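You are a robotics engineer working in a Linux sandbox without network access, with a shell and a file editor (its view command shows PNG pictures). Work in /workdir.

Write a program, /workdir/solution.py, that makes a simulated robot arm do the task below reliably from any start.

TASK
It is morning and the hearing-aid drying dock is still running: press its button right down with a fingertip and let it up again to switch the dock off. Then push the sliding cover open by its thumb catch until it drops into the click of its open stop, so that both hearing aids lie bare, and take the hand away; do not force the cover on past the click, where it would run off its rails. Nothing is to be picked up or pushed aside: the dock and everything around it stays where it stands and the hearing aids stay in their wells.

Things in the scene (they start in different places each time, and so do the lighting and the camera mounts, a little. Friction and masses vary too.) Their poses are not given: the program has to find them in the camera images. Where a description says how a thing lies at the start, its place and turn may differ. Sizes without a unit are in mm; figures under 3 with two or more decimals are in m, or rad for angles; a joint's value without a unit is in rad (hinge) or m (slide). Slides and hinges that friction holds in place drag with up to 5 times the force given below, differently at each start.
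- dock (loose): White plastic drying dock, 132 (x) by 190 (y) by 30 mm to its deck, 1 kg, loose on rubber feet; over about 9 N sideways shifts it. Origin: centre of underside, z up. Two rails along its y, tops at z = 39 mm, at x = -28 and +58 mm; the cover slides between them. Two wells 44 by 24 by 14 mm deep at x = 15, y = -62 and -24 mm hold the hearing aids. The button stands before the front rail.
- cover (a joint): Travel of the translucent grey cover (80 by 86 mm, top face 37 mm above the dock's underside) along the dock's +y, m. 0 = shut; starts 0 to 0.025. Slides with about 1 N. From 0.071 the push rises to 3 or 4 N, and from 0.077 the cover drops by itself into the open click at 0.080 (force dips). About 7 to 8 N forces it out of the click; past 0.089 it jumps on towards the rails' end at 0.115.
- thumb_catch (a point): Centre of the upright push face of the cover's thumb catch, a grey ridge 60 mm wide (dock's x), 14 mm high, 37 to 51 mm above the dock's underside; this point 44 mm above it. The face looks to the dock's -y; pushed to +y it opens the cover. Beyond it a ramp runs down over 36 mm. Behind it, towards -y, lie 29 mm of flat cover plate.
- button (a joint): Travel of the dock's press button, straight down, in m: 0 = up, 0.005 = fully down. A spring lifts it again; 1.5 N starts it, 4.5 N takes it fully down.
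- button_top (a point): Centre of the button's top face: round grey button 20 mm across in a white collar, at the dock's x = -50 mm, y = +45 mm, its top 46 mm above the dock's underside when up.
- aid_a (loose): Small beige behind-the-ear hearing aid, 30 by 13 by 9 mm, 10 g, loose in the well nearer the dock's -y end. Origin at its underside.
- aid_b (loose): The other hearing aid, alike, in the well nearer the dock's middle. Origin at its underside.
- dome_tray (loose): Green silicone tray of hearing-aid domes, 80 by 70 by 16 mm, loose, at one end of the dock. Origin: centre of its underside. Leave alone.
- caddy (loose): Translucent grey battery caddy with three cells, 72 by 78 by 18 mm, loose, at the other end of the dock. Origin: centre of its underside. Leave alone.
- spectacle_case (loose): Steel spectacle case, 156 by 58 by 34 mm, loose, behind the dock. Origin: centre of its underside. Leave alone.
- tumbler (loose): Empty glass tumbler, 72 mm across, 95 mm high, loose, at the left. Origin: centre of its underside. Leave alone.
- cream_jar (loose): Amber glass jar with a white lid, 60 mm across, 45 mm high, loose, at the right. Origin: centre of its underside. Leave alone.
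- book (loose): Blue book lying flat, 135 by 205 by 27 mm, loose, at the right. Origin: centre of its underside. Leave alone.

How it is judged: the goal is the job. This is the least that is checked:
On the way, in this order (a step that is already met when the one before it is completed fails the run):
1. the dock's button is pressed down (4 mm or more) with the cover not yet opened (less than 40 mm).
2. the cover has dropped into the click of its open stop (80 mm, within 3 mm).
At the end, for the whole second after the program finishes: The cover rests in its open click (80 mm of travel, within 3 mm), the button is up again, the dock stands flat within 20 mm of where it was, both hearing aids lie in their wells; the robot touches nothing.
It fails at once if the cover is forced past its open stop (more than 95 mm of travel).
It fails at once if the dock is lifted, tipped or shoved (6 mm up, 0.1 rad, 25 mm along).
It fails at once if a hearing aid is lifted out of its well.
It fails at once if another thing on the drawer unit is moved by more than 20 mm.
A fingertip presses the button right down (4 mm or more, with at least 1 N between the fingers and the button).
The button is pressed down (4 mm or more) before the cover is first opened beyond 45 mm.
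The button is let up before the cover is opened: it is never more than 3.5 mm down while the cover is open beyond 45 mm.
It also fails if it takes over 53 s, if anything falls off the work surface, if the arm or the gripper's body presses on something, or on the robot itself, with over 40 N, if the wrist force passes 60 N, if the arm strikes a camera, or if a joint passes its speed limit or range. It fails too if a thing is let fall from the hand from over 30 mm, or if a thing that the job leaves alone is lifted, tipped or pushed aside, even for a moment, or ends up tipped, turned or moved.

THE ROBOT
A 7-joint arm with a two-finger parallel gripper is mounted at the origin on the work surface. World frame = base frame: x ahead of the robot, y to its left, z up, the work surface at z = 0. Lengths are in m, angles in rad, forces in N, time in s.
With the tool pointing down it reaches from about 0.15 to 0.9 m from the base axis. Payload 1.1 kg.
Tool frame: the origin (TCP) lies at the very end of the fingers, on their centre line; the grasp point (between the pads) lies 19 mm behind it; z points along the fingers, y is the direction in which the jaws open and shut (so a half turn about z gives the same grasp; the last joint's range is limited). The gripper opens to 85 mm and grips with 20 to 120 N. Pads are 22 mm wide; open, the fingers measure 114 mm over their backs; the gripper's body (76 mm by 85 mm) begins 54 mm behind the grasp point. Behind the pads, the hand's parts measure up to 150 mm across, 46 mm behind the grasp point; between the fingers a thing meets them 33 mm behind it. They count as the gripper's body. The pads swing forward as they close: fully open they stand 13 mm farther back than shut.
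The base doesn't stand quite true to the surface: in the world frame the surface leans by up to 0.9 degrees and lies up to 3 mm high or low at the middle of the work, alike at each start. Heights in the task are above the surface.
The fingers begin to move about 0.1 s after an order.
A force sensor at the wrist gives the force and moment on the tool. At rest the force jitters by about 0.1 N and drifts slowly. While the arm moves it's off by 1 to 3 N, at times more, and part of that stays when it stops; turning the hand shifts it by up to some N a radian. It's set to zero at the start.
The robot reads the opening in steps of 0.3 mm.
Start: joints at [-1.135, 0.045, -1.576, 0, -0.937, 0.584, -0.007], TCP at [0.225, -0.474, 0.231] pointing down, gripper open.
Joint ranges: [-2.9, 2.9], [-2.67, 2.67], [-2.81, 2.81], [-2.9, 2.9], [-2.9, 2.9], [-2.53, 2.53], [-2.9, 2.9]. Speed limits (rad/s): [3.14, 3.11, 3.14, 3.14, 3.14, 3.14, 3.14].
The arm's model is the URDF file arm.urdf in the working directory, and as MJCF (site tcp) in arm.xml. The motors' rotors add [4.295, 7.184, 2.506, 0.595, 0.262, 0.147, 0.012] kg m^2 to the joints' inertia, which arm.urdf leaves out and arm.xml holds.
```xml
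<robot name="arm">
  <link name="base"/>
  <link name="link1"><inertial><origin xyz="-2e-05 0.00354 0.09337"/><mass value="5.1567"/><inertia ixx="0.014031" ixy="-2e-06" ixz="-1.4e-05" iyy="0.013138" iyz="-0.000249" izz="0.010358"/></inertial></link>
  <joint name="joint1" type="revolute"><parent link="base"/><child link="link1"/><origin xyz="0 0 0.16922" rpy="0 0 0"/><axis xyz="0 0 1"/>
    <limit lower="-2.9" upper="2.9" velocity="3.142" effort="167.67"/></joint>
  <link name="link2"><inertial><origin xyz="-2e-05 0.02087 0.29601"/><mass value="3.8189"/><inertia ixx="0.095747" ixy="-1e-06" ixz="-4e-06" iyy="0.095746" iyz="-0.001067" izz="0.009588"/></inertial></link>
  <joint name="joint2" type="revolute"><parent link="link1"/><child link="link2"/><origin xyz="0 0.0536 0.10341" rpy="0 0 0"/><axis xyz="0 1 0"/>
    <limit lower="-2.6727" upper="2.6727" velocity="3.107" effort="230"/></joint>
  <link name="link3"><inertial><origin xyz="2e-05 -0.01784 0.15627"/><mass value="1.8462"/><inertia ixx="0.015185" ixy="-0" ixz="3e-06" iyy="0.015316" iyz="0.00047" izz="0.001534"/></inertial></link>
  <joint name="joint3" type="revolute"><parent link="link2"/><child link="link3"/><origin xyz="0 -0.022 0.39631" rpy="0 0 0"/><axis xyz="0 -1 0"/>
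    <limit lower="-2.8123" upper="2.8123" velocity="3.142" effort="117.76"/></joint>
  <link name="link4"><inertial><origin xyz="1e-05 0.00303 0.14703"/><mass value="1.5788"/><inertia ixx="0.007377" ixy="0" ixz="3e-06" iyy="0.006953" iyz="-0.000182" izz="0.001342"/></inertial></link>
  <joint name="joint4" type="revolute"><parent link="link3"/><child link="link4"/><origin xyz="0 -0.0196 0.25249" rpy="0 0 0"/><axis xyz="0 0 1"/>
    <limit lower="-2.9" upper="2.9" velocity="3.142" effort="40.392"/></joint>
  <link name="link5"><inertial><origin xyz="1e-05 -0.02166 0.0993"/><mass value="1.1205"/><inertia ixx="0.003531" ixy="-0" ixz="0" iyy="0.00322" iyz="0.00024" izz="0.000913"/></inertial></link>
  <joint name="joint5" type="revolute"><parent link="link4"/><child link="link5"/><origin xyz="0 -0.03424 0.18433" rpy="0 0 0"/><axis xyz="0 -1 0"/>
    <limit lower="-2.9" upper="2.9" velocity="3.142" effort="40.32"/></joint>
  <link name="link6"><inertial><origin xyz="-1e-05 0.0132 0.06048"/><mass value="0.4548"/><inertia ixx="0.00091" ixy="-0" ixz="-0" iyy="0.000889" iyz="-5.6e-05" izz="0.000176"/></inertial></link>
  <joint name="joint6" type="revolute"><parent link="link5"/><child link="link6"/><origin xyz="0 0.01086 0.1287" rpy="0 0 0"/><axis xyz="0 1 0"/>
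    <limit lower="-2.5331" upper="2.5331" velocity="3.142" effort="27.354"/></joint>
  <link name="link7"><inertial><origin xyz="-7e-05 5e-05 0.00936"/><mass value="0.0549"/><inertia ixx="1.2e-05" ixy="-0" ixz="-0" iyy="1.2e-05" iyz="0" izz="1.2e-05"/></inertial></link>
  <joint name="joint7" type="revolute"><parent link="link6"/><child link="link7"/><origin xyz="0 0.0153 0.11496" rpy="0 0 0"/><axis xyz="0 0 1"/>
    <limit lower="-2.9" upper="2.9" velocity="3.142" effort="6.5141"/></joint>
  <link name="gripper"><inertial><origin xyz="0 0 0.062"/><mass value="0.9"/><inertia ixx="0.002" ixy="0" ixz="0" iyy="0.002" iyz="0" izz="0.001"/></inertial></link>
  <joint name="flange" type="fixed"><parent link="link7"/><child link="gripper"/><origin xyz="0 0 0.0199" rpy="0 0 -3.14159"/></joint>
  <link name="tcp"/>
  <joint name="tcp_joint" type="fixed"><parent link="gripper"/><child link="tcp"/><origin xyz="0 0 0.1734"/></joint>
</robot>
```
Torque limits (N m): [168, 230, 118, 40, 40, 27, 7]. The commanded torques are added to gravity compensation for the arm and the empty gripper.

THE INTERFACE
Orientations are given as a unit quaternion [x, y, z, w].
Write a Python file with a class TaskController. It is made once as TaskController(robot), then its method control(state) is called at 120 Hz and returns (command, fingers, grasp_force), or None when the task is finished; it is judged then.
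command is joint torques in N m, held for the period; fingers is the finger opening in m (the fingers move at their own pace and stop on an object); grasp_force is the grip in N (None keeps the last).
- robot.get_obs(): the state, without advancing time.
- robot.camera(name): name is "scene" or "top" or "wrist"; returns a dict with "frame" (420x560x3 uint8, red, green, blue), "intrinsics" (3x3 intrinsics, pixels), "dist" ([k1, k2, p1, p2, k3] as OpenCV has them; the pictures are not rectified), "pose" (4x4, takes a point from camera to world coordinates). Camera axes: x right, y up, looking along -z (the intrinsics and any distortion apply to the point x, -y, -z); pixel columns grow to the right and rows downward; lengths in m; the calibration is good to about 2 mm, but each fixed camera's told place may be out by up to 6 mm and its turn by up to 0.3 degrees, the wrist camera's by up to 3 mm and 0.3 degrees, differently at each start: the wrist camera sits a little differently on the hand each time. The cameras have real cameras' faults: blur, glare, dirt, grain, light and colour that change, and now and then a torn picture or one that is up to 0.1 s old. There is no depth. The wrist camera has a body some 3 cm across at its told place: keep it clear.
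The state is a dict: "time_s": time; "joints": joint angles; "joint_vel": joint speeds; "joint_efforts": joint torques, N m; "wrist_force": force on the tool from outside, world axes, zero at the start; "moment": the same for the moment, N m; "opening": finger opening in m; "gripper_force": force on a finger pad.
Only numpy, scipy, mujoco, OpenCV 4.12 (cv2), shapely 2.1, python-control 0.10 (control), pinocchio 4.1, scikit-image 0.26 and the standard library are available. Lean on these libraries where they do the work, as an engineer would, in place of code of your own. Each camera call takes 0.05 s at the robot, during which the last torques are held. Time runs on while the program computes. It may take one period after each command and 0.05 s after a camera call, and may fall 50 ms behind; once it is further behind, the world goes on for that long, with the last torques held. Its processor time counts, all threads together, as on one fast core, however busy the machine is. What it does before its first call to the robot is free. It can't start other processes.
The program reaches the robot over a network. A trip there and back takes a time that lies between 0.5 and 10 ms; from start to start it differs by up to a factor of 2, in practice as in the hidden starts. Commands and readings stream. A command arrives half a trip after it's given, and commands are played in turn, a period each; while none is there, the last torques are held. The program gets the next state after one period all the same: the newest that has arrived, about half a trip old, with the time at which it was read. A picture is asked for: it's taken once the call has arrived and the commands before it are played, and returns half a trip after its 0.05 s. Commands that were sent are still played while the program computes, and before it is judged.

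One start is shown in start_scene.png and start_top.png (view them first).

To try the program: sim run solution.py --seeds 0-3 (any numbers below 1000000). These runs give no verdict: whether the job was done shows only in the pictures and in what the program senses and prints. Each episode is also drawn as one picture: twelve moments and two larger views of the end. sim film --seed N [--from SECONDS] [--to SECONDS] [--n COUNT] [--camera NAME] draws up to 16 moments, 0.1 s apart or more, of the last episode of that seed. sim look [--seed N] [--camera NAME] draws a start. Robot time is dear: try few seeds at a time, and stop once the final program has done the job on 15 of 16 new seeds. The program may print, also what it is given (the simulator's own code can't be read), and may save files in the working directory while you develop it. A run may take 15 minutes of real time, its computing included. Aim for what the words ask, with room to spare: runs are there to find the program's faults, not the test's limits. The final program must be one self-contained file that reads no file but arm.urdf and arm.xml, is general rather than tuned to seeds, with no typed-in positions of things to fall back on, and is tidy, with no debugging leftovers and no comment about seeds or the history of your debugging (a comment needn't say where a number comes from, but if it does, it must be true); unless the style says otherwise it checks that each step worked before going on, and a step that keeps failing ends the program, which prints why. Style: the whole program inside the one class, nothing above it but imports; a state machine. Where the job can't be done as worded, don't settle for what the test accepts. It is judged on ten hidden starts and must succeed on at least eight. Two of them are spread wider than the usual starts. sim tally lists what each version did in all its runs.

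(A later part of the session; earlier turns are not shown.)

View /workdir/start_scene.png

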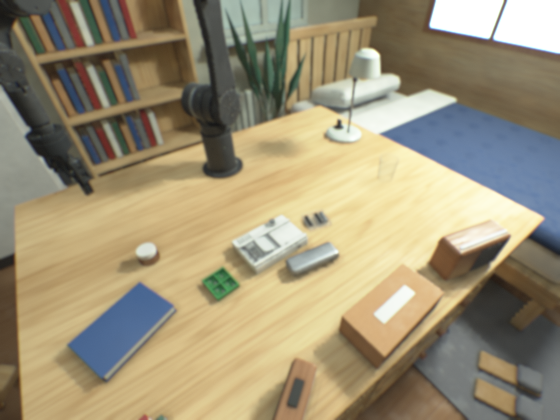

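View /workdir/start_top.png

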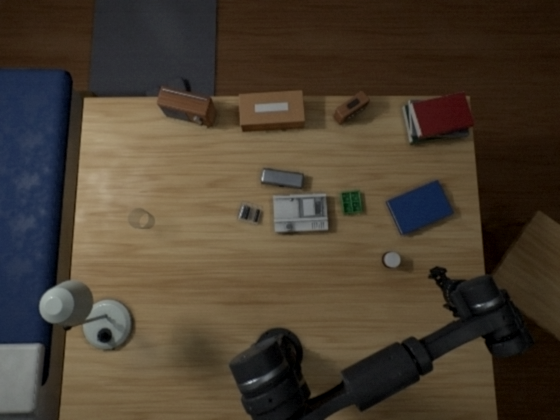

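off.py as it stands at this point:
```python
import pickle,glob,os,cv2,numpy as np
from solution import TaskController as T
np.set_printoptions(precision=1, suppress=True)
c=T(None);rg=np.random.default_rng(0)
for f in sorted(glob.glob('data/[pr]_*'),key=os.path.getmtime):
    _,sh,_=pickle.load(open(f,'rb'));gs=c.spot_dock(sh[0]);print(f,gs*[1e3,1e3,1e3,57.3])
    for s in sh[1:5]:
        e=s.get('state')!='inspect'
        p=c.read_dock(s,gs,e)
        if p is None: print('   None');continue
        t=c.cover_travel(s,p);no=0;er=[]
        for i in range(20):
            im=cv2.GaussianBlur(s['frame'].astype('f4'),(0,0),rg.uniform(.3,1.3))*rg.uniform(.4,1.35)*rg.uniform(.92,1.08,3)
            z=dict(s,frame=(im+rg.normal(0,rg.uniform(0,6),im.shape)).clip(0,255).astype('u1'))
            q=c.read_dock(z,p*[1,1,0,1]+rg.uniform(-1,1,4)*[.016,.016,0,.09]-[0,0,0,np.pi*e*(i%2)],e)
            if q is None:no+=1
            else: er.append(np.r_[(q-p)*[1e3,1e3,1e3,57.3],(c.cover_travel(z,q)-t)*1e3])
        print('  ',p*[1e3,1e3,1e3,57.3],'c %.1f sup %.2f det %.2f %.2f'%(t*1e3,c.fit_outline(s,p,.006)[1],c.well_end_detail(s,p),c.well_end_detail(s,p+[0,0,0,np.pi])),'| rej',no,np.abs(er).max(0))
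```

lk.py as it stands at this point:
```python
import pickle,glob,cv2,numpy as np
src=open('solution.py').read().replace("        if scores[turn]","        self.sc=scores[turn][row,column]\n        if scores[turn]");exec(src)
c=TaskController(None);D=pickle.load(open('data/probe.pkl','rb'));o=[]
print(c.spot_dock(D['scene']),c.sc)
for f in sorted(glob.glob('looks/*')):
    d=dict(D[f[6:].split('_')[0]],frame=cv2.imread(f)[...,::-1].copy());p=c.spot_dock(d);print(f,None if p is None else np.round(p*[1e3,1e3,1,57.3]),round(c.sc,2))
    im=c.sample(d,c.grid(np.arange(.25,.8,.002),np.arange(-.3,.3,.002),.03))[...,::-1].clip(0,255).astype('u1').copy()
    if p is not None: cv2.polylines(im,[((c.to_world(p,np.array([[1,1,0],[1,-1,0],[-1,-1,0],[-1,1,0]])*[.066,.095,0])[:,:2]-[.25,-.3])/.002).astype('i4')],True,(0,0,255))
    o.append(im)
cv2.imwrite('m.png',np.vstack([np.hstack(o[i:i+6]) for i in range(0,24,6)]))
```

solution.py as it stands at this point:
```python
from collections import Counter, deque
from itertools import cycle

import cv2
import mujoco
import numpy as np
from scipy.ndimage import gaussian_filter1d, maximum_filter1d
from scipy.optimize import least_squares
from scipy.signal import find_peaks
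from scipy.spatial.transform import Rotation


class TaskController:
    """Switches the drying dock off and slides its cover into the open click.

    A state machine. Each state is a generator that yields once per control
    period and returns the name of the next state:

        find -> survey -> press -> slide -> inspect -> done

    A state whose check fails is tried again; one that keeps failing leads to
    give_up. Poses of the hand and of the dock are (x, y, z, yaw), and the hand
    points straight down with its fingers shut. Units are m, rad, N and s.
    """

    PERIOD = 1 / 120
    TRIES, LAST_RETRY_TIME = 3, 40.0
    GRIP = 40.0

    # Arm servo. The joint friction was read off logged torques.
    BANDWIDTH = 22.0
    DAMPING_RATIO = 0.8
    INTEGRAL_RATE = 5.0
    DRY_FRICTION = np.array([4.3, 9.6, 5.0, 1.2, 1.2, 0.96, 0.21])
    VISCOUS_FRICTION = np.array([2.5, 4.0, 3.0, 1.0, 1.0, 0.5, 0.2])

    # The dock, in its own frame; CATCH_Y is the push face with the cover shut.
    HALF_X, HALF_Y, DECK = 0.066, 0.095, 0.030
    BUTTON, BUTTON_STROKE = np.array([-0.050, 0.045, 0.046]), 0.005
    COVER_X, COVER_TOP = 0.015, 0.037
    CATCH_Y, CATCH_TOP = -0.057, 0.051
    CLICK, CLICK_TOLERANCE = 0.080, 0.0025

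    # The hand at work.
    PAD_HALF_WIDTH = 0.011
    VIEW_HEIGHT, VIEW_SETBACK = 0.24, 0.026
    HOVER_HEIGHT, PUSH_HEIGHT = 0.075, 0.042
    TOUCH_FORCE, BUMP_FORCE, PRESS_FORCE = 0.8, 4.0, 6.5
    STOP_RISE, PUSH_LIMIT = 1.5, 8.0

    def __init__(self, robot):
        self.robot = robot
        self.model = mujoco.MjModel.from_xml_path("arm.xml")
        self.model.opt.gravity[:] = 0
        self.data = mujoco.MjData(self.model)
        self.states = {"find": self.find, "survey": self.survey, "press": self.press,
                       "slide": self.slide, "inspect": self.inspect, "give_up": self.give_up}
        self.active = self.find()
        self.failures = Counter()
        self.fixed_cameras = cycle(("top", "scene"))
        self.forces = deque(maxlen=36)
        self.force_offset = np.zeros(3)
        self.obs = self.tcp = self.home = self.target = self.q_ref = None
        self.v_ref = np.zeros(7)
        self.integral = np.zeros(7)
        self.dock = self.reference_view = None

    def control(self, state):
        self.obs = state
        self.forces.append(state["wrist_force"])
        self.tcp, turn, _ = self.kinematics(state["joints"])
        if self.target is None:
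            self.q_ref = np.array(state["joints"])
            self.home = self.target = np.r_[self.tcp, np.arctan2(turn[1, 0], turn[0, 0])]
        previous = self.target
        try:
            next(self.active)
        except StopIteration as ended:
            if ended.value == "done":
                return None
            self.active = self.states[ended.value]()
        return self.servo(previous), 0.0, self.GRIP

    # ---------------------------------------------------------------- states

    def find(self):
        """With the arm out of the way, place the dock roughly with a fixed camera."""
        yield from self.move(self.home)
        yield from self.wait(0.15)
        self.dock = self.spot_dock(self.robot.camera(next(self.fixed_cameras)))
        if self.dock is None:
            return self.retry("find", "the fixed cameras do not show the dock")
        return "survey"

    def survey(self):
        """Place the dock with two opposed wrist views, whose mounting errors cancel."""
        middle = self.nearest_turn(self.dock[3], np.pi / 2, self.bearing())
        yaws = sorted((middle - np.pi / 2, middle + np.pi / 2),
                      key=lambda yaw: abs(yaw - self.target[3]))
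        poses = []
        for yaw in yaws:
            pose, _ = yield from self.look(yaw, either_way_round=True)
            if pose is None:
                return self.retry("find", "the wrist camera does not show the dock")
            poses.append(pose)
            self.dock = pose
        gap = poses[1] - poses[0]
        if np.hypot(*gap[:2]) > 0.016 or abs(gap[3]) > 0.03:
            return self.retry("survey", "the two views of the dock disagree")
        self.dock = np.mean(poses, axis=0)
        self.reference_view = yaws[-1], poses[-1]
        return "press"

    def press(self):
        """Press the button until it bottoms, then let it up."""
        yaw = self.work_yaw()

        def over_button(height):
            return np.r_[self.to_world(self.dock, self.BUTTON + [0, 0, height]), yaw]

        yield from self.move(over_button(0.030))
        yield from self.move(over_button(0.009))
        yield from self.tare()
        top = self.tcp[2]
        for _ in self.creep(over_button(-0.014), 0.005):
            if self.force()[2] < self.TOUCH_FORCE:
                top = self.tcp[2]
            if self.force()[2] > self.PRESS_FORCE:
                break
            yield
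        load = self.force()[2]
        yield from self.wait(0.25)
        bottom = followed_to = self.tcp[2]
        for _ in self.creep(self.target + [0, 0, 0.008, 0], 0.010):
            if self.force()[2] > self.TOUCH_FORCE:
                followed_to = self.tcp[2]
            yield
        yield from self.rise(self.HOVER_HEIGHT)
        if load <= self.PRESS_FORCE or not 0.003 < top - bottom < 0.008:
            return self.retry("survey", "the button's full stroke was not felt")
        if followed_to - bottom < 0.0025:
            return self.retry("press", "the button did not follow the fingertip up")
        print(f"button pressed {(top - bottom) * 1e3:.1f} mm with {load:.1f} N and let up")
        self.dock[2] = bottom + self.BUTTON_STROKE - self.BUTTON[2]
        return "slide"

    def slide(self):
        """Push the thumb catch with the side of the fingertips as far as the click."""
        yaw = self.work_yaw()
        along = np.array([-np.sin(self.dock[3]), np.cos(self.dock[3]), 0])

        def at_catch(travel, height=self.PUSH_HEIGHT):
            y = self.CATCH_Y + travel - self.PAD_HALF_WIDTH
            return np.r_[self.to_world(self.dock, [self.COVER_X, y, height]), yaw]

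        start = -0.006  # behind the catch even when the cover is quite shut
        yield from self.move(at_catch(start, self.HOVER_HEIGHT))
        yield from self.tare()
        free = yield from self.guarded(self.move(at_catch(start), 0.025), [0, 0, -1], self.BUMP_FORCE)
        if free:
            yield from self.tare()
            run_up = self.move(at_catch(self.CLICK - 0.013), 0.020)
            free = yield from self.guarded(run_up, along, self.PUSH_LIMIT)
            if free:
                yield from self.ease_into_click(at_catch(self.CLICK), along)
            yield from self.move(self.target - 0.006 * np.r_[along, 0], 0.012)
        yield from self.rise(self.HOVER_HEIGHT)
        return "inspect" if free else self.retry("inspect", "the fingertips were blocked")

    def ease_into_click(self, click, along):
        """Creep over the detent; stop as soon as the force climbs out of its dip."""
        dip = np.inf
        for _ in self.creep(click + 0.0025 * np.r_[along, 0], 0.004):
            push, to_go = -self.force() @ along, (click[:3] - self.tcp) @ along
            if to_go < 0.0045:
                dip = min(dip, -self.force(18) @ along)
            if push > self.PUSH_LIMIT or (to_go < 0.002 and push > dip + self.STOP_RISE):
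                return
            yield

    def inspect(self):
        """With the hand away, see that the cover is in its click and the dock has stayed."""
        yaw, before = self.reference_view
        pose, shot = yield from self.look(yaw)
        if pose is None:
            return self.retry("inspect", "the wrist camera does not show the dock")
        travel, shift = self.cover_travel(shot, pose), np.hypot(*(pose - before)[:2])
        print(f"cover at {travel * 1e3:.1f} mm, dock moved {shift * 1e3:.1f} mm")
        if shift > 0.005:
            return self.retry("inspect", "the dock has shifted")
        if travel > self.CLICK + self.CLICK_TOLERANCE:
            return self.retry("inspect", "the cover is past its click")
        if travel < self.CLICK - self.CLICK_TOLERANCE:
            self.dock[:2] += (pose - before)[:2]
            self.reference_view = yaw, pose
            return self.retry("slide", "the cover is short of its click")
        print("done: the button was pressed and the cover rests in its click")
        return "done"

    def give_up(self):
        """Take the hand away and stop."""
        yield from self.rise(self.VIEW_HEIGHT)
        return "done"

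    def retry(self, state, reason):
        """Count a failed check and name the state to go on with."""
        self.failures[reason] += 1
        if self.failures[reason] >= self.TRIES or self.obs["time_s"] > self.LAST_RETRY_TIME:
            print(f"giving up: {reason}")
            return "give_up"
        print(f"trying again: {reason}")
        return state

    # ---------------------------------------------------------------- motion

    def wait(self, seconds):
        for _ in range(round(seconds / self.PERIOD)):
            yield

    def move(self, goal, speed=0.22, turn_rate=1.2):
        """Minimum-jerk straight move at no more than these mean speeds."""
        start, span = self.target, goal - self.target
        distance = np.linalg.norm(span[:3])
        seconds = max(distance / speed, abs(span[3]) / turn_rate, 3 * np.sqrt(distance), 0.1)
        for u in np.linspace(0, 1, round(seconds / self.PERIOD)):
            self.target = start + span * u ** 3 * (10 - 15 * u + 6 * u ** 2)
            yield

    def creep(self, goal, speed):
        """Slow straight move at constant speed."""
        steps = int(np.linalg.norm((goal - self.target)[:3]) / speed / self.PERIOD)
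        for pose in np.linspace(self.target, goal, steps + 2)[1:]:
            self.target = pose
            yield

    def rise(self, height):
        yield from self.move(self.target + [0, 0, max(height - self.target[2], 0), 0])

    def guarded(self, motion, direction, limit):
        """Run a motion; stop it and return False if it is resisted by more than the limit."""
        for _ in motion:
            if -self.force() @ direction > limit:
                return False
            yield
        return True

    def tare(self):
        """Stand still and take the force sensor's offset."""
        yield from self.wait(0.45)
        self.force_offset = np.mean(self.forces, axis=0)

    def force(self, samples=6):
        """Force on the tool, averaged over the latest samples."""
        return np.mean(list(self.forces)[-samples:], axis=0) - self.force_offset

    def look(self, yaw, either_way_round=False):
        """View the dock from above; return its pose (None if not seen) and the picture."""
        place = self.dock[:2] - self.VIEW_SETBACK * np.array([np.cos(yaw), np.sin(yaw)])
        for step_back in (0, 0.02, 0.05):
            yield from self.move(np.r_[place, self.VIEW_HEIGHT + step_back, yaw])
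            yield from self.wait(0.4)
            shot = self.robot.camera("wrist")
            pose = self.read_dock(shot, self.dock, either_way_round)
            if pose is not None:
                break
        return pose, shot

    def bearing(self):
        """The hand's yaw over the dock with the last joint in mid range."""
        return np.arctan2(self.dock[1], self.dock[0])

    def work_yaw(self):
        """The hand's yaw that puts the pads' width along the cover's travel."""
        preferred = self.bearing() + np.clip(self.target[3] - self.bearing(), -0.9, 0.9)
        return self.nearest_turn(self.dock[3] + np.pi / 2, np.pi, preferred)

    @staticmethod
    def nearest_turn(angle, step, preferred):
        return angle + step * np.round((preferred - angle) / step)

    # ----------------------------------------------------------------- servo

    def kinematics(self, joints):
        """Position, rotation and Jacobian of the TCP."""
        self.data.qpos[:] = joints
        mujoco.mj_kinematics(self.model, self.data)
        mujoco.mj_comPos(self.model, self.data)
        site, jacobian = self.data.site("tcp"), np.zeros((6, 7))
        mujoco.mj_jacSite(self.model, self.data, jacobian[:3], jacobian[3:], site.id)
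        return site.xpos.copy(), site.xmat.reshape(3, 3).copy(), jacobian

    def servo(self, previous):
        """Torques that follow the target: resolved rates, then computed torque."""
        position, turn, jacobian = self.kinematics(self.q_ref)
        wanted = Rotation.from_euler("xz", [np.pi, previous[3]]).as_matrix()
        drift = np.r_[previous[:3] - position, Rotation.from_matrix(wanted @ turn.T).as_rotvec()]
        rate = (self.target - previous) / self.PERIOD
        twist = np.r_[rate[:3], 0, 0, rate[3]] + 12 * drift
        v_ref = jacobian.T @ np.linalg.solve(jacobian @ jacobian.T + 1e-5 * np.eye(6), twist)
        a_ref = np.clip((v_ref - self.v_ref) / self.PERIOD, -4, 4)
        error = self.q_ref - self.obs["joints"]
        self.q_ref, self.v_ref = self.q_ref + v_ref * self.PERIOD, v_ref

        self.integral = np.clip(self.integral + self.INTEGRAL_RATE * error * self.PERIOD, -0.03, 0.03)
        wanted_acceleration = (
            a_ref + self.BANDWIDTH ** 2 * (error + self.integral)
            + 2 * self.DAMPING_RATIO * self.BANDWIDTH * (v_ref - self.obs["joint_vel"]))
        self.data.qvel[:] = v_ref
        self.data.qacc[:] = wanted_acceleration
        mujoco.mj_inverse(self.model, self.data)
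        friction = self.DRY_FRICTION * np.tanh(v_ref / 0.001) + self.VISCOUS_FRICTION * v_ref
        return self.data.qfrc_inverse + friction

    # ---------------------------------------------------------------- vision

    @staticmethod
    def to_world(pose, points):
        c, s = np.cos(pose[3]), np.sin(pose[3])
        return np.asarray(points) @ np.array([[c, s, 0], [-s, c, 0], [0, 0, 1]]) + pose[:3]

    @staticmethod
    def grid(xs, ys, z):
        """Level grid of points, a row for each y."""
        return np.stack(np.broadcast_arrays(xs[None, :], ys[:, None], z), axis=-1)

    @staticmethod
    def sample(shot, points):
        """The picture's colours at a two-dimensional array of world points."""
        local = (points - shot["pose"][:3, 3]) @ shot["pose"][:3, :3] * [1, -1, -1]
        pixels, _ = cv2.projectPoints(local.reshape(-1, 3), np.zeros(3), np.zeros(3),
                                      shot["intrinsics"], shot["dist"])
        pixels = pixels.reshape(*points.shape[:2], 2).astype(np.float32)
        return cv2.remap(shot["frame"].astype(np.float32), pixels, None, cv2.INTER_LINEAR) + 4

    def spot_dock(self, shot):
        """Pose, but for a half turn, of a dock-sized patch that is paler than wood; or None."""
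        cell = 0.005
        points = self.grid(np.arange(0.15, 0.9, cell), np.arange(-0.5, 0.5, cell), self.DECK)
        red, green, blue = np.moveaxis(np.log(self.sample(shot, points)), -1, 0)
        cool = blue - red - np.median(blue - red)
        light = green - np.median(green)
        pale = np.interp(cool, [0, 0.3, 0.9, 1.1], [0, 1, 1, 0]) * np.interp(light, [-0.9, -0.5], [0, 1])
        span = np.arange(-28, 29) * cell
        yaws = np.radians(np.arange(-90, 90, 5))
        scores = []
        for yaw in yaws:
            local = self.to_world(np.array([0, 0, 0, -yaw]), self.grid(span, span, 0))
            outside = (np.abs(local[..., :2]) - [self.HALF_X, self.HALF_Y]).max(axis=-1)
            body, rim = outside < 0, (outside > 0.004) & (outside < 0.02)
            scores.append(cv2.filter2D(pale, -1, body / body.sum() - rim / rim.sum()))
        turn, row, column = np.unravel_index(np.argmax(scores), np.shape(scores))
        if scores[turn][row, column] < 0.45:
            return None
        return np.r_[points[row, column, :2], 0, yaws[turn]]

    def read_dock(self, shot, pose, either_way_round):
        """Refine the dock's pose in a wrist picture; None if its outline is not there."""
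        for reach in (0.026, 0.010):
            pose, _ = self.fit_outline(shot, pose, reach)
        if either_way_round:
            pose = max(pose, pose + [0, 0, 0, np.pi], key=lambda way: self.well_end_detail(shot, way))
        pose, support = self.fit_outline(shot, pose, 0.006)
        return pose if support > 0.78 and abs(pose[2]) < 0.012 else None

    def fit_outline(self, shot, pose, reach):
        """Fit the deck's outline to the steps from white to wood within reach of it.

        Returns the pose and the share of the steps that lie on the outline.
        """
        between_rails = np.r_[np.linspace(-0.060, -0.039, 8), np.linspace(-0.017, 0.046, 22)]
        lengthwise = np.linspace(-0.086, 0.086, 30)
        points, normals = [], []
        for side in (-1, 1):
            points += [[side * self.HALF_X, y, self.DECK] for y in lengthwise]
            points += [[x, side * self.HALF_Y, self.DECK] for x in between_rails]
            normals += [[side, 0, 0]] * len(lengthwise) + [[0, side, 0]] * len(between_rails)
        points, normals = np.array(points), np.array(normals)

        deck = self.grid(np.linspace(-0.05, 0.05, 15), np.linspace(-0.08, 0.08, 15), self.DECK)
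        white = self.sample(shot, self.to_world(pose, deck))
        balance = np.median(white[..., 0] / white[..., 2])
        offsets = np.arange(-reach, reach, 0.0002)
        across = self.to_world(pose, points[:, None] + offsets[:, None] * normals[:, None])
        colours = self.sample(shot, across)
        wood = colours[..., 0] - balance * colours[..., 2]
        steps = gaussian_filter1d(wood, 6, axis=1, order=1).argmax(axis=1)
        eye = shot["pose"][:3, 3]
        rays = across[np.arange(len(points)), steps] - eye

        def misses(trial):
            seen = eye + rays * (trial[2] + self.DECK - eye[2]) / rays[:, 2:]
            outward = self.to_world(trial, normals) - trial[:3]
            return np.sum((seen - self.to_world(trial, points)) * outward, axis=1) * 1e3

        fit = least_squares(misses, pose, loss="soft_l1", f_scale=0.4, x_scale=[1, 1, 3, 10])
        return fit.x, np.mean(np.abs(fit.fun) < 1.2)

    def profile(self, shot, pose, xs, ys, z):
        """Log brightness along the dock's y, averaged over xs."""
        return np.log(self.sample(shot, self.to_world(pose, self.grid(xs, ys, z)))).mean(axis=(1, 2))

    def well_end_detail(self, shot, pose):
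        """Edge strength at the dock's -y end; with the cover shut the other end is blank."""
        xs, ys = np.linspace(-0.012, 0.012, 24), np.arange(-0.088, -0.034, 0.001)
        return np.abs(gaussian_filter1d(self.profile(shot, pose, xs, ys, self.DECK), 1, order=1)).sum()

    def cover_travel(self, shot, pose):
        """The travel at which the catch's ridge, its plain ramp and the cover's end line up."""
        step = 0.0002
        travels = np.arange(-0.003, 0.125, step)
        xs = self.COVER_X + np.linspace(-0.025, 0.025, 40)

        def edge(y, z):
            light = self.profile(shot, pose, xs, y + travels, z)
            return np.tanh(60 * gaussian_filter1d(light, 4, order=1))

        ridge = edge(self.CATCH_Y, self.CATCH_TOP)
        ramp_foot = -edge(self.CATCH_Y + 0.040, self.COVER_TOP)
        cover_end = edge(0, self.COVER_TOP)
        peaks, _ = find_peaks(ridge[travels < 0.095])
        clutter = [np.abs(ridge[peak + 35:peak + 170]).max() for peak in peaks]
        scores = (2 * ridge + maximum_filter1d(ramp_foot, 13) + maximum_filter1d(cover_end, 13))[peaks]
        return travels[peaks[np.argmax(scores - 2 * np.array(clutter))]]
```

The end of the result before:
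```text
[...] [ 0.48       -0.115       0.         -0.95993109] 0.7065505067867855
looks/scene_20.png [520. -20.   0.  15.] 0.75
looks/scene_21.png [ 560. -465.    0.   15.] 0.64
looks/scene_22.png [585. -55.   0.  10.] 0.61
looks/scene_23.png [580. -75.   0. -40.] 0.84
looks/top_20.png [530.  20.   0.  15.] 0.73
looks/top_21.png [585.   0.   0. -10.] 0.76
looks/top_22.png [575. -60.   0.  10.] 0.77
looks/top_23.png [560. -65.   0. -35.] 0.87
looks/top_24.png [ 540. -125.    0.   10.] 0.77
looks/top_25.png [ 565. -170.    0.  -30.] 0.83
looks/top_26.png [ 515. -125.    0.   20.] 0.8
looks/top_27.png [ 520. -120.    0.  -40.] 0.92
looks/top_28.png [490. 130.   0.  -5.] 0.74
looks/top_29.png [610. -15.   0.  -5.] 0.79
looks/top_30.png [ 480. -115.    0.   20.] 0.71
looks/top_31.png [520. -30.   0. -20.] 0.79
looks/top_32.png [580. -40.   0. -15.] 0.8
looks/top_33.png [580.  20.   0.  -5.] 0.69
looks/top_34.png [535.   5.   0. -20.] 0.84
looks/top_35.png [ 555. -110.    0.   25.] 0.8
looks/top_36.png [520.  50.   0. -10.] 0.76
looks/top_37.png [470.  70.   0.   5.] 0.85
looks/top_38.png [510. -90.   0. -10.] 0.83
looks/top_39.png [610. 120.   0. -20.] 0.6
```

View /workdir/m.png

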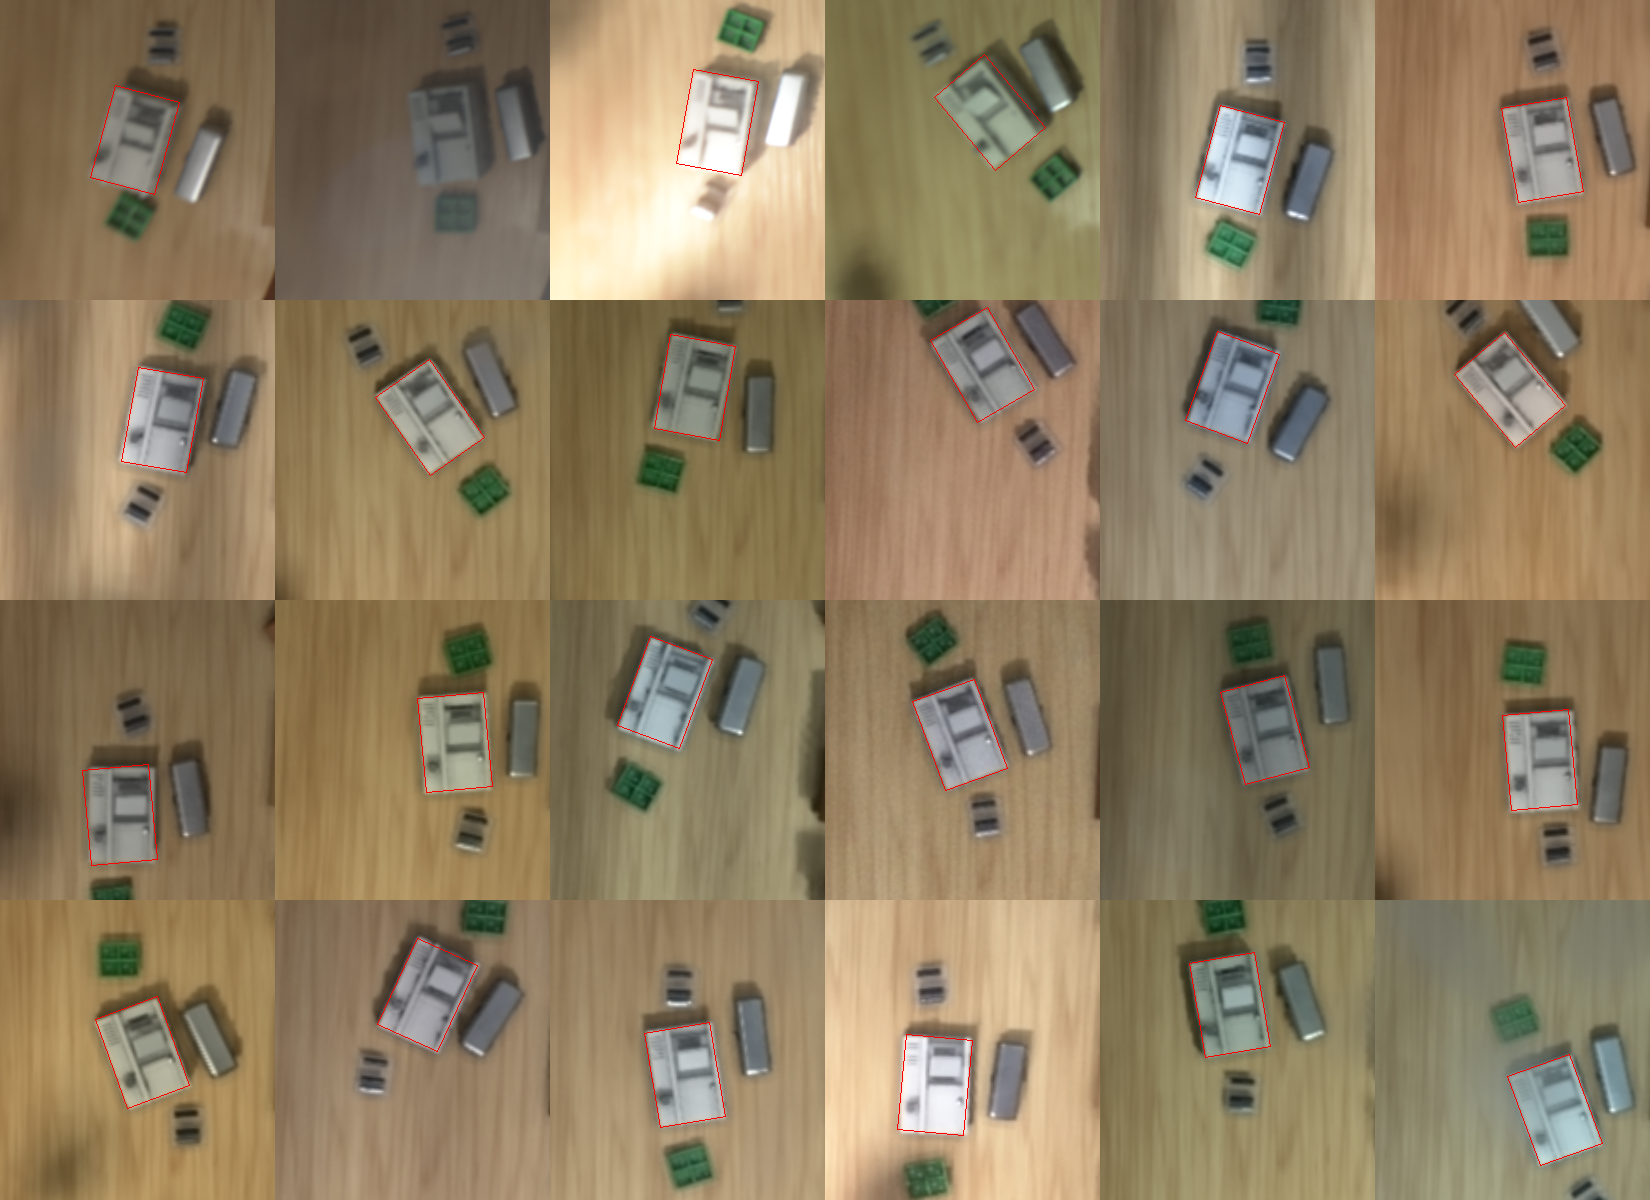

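```bash
cd /workdir; python - <<'E'
s=open('solution.py').read()
def between(a,b,new):
    global s
    i=s.index(a);j=s.index(b,i) if b else len(s);s=s[:i]+new+s[j:]
def rep(a,b):
    global s
    assert s.count(a)==1,a
    s=s.replace(a,b)
between("    def spot_dock","        span = np.arange(-28",'''    def spot_dock(self, shot, area):
        """Pose, but for a half turn, of a dock-sized patch paler than the wood; or None."""
        cell = 0.005
        points = self.grid(np.arange(*area[0], cell), np.arange(*area[1], cell), self.DECK)
        red, _, blue = np.moveaxis(np.log(self.sample(shot, points)), -1, 0)
        lit = red > np.median(red) - 0.5
        cool = blue - red - np.median((blue - red)[lit])
        pale = (np.interp(cool, [0, 0.3, 0.9, 1.1], [0, 1, 1, 0])
                * np.interp(red - np.median(red), [-0.9, -0.45], [0, 1]))
''')
rep("self.spot_dock(self.robot.camera(next(self.fixed_cameras)))","self.spot_dock(self.robot.camera(next(self.fixed_cameras)), self.WORKSPACE)")
rep("    GRIP = 40.0\n","    GRIP = 40.0\n    WORKSPACE = ((0.15, 0.9), (-0.5, 0.5))\n")
rep('''        for reach in (0.026, 0.010):
''','''        rough = self.spot_dock(shot, pose[:2, None] + [-0.17, 0.17])
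        if rough is not None:
            pose = np.r_[rough[:3], self.nearest_turn(rough[3], np.pi, pose[3])]
        for reach in (0.016, 0.008):
''')
rep("gaussian_filter1d(wood, 6, axis=1, order=1).argmax(axis=1)","gaussian_filter(wood.reshape(4, 30, -1), (0, 1, 7), (0, 0, 1)).argmax(axis=2).ravel()")
rep("import gaussian_filter1d,","import gaussian_filter, gaussian_filter1d,")
open('solution.py','w').write(s)
E
sed -i 's/spot_dock(sh\[0\])/spot_dock(sh[0],c.WORKSPACE)/' off.py
sed -i "s/spot_dock(d)/spot_dock(d,c.WORKSPACE)/; s/spot_dock(D\['scene'\])/spot_dock(D['scene'],c.WORKSPACE)/; s/self.sc=scores\[turn\]\[row,column\]/self.sc=np.round([scores[turn][row,column],np.max(scores,0)[np.linalg.norm(points-points[row,column],axis=-1)>.12].max()],2)/; s/round(c.sc,2)/c.sc/" lk.py
python off.py; python lk.py
```

```text
data/p_505_-19.pkl [505. -20.   0.  30.]
   [505.3 -14.2   0.7  28.1] c 4.2 sup 0.92 det 1.73 1.29 | rej 2 [0.3 0.3 1.  0.1 0.4]
   [503.5 -15.    0.9  28.1] c 4.6 sup 1.00 det 1.54 0.02 | rej 0 [0.1 0.1 0.6 0.1 0.2]
   [504.1 -16.8   0.5  28.1] c 4.8 sup 0.91 det 1.21 0.03 | rej 0 [0.2 0.2 0.9 0.2 0.4]
data/p_480_-109.pkl [ 480. -110.    0.  -55.]
   [ 475.1 -112.6   -1.7  -55.9] c 9.6 sup 0.94 det 1.59 0.03 | rej 1 [0.1 0.5 0.4 0.2 0.6]
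   [ 470.9 -112.2   -1.2  -55.9] c 10.0 sup 1.00 det 1.68 0.03 | rej 0 [0.3 0.3 0.6 0.2 0.6]
   [ 470.2 -116.3   -1.7  -55.9] c 9.8 sup 0.89 det 1.53 0.05 | rej 0 [0.2 0.2 0.8 0.2 0.6]
data/r_167824.pkl [505. -20.   0.  30.]
   [505.1 -13.9   0.7  28.1] c 4.2 sup 1.00 det 1.73 0.03 | rej 2 [0.3 0.2 0.7 0.2 0.2]
   [504.3 -17.1   1.1  28.1] c 5.0 sup 1.00 det 1.33 0.03 | rej 0 [0.3 0.2 0.8 0.2 0.4]
   [504.2 -17.2   1.   28.1] c 80.2 sup 1.00 det 2.05 1.53 | rej 0 [0.3 0.3 0.8 0.5 0.4]
   [505.2 -13.9   0.7  28.1] c 79.4 sup 1.00 det 2.65 1.35 | rej 0 [0.2 0.2 0.8 0.2 0.2]
data/r_168113.pkl [ 480. -110.    0.  -55.]
   [ 475.1 -112.6   -0.8  -55.9] c 9.4 sup 0.98 det 1.42 0.03 | rej 2 [0.3 0.3 1.4 0.3 0.6]
   [ 470.2 -116.5   -1.1  -55.9] c 9.8 sup 1.00 det 1.52 0.02 | rej 0 [0.4 0.3 1.1 0.2 0.6]
   [ 470.2 -116.5   -1.1  -55.8] c 79.4 sup 1.00 det 1.42 1.12 | rej 0 [0.3 0.3 2.1 0.3 0.6]
data/r_166038.pkl [575.  75.   0. -25.]
   [576.4  71.7  -0.4 -24.5] c 16.2 sup 1.00 det 2.98 0.05 | rej 0 [0.2 0.3 1.3 0.2 0.2]
   [577.5  73.7  -0.2 -24.5] c 17.0 sup 1.00 det 2.33 0.03 | rej 0 [0.2 0.2 0.6 0.3 0.8]
   [577.6  73.7  -0.4 -24.4] c 79.4 sup 1.00 det 2.63 1.60 | rej 0 [0.3 0.1 1.  0.3 0.4]
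data/r_163341.pkl [540.  50.   0. -30.]
   [538.1  51.7   1.6 -31. ] c 7.2 sup 1.00 det 1.32 0.00 | rej 1 [0.7 0.9 2.5 0.2 1. ]
   [533.8  47.9   1.4 -31.1] c 7.6 sup 1.00 det 1.30 0.00 | rej 1 [0.3 1.  3.6 0.2 0.8]
   [533.8  47.9   1.3 -31.1] c 78.8 sup 1.00 det 1.29 0.91 | rej 3 [0.4 0.9 3.2 0.2 1.4]
data/r_166391.pkl [485.  30.   0.  -5.]
   [491.   33.8   2.   -3.2] c 7.6 sup 1.00 det 1.66 0.12 | rej 1 [0.2 0.2 1.3 0.3 0.2]
   [490.1  31.    2.1  -3.2] c 8.2 sup 1.00 det 1.34 0.11 | rej 1 [0.5 0.3 1.3 0.5 0.6]
   [490.1  30.9   2.2  -3.2] c 79.4 sup 1.00 det 1.19 1.38 | rej 4 [0.2 0.4 2.5 0.2 0.6]
[ 0.475      -0.11        0.         -0.95993109] [0.72 0.43]
looks/scene_20.png [520. -20.   0.  15.] [0.77 0.46]
looks/scene_21.png [590. -35.   0.  -5.] [0.63 0.32]
looks/scene_22.png [585. -55.   0.  10.] [0.61 0.37]
looks/scene_23.png [580. -75.   0. -35.] [0.84 0.5 ]
looks/top_20.png [530.  20.   0.  15.] [0.72 0.46]
looks/top_21.png [585.   0.   0. -10.] [0.74 0.52]
looks/top_22.png [575. -60.   0.  10.] [0.74 0.36]
looks/top_23.png [560. -65.   0. -35.] [0.86 0.41]
looks/top_24.png [ 540. -125.    0.   10.] [0.75 0.33]
looks/top_25.png [ 565. -170.    0.  -30.] [0.78 0.33]
looks/top_26.png [ 520. -125.    0.   20.] [0.79 0.33]
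looks/top_27.png [ 520. -120.    0.  -40.] [0.91 0.37]
looks/top_28.png [490. 130.   0.  -5.] [0.73 0.34]
looks/top_29.png [610. -15.   0.  -5.] [0.76 0.36]
looks/top_30.png [ 480. -110.    0.   20.] [0.73 0.4 ]
looks/top_31.png [520. -30.   0. -20.] [0.77 0.37]
looks/top_32.png [580. -40.   0. -15.] [0.78 0.38]
looks/top_33.png [580.  20.   0.  -5.] [0.67 0.29]
looks/top_34.png [535.   5.   0. -20.] [0.81 0.33]
looks/top_35.png [ 555. -110.    0.   25.] [0.79 0.35]
looks/top_36.png [520.  50.   0. -10.] [0.74 0.39]
looks/top_37.png [470.  70.   0.   5.] [0.84 0.31]
looks/top_38.png [510. -90.   0. -10.] [0.8  0.35]
looks/top_39.png [610. 120.   0. -20.] [0.6  0.36]
```

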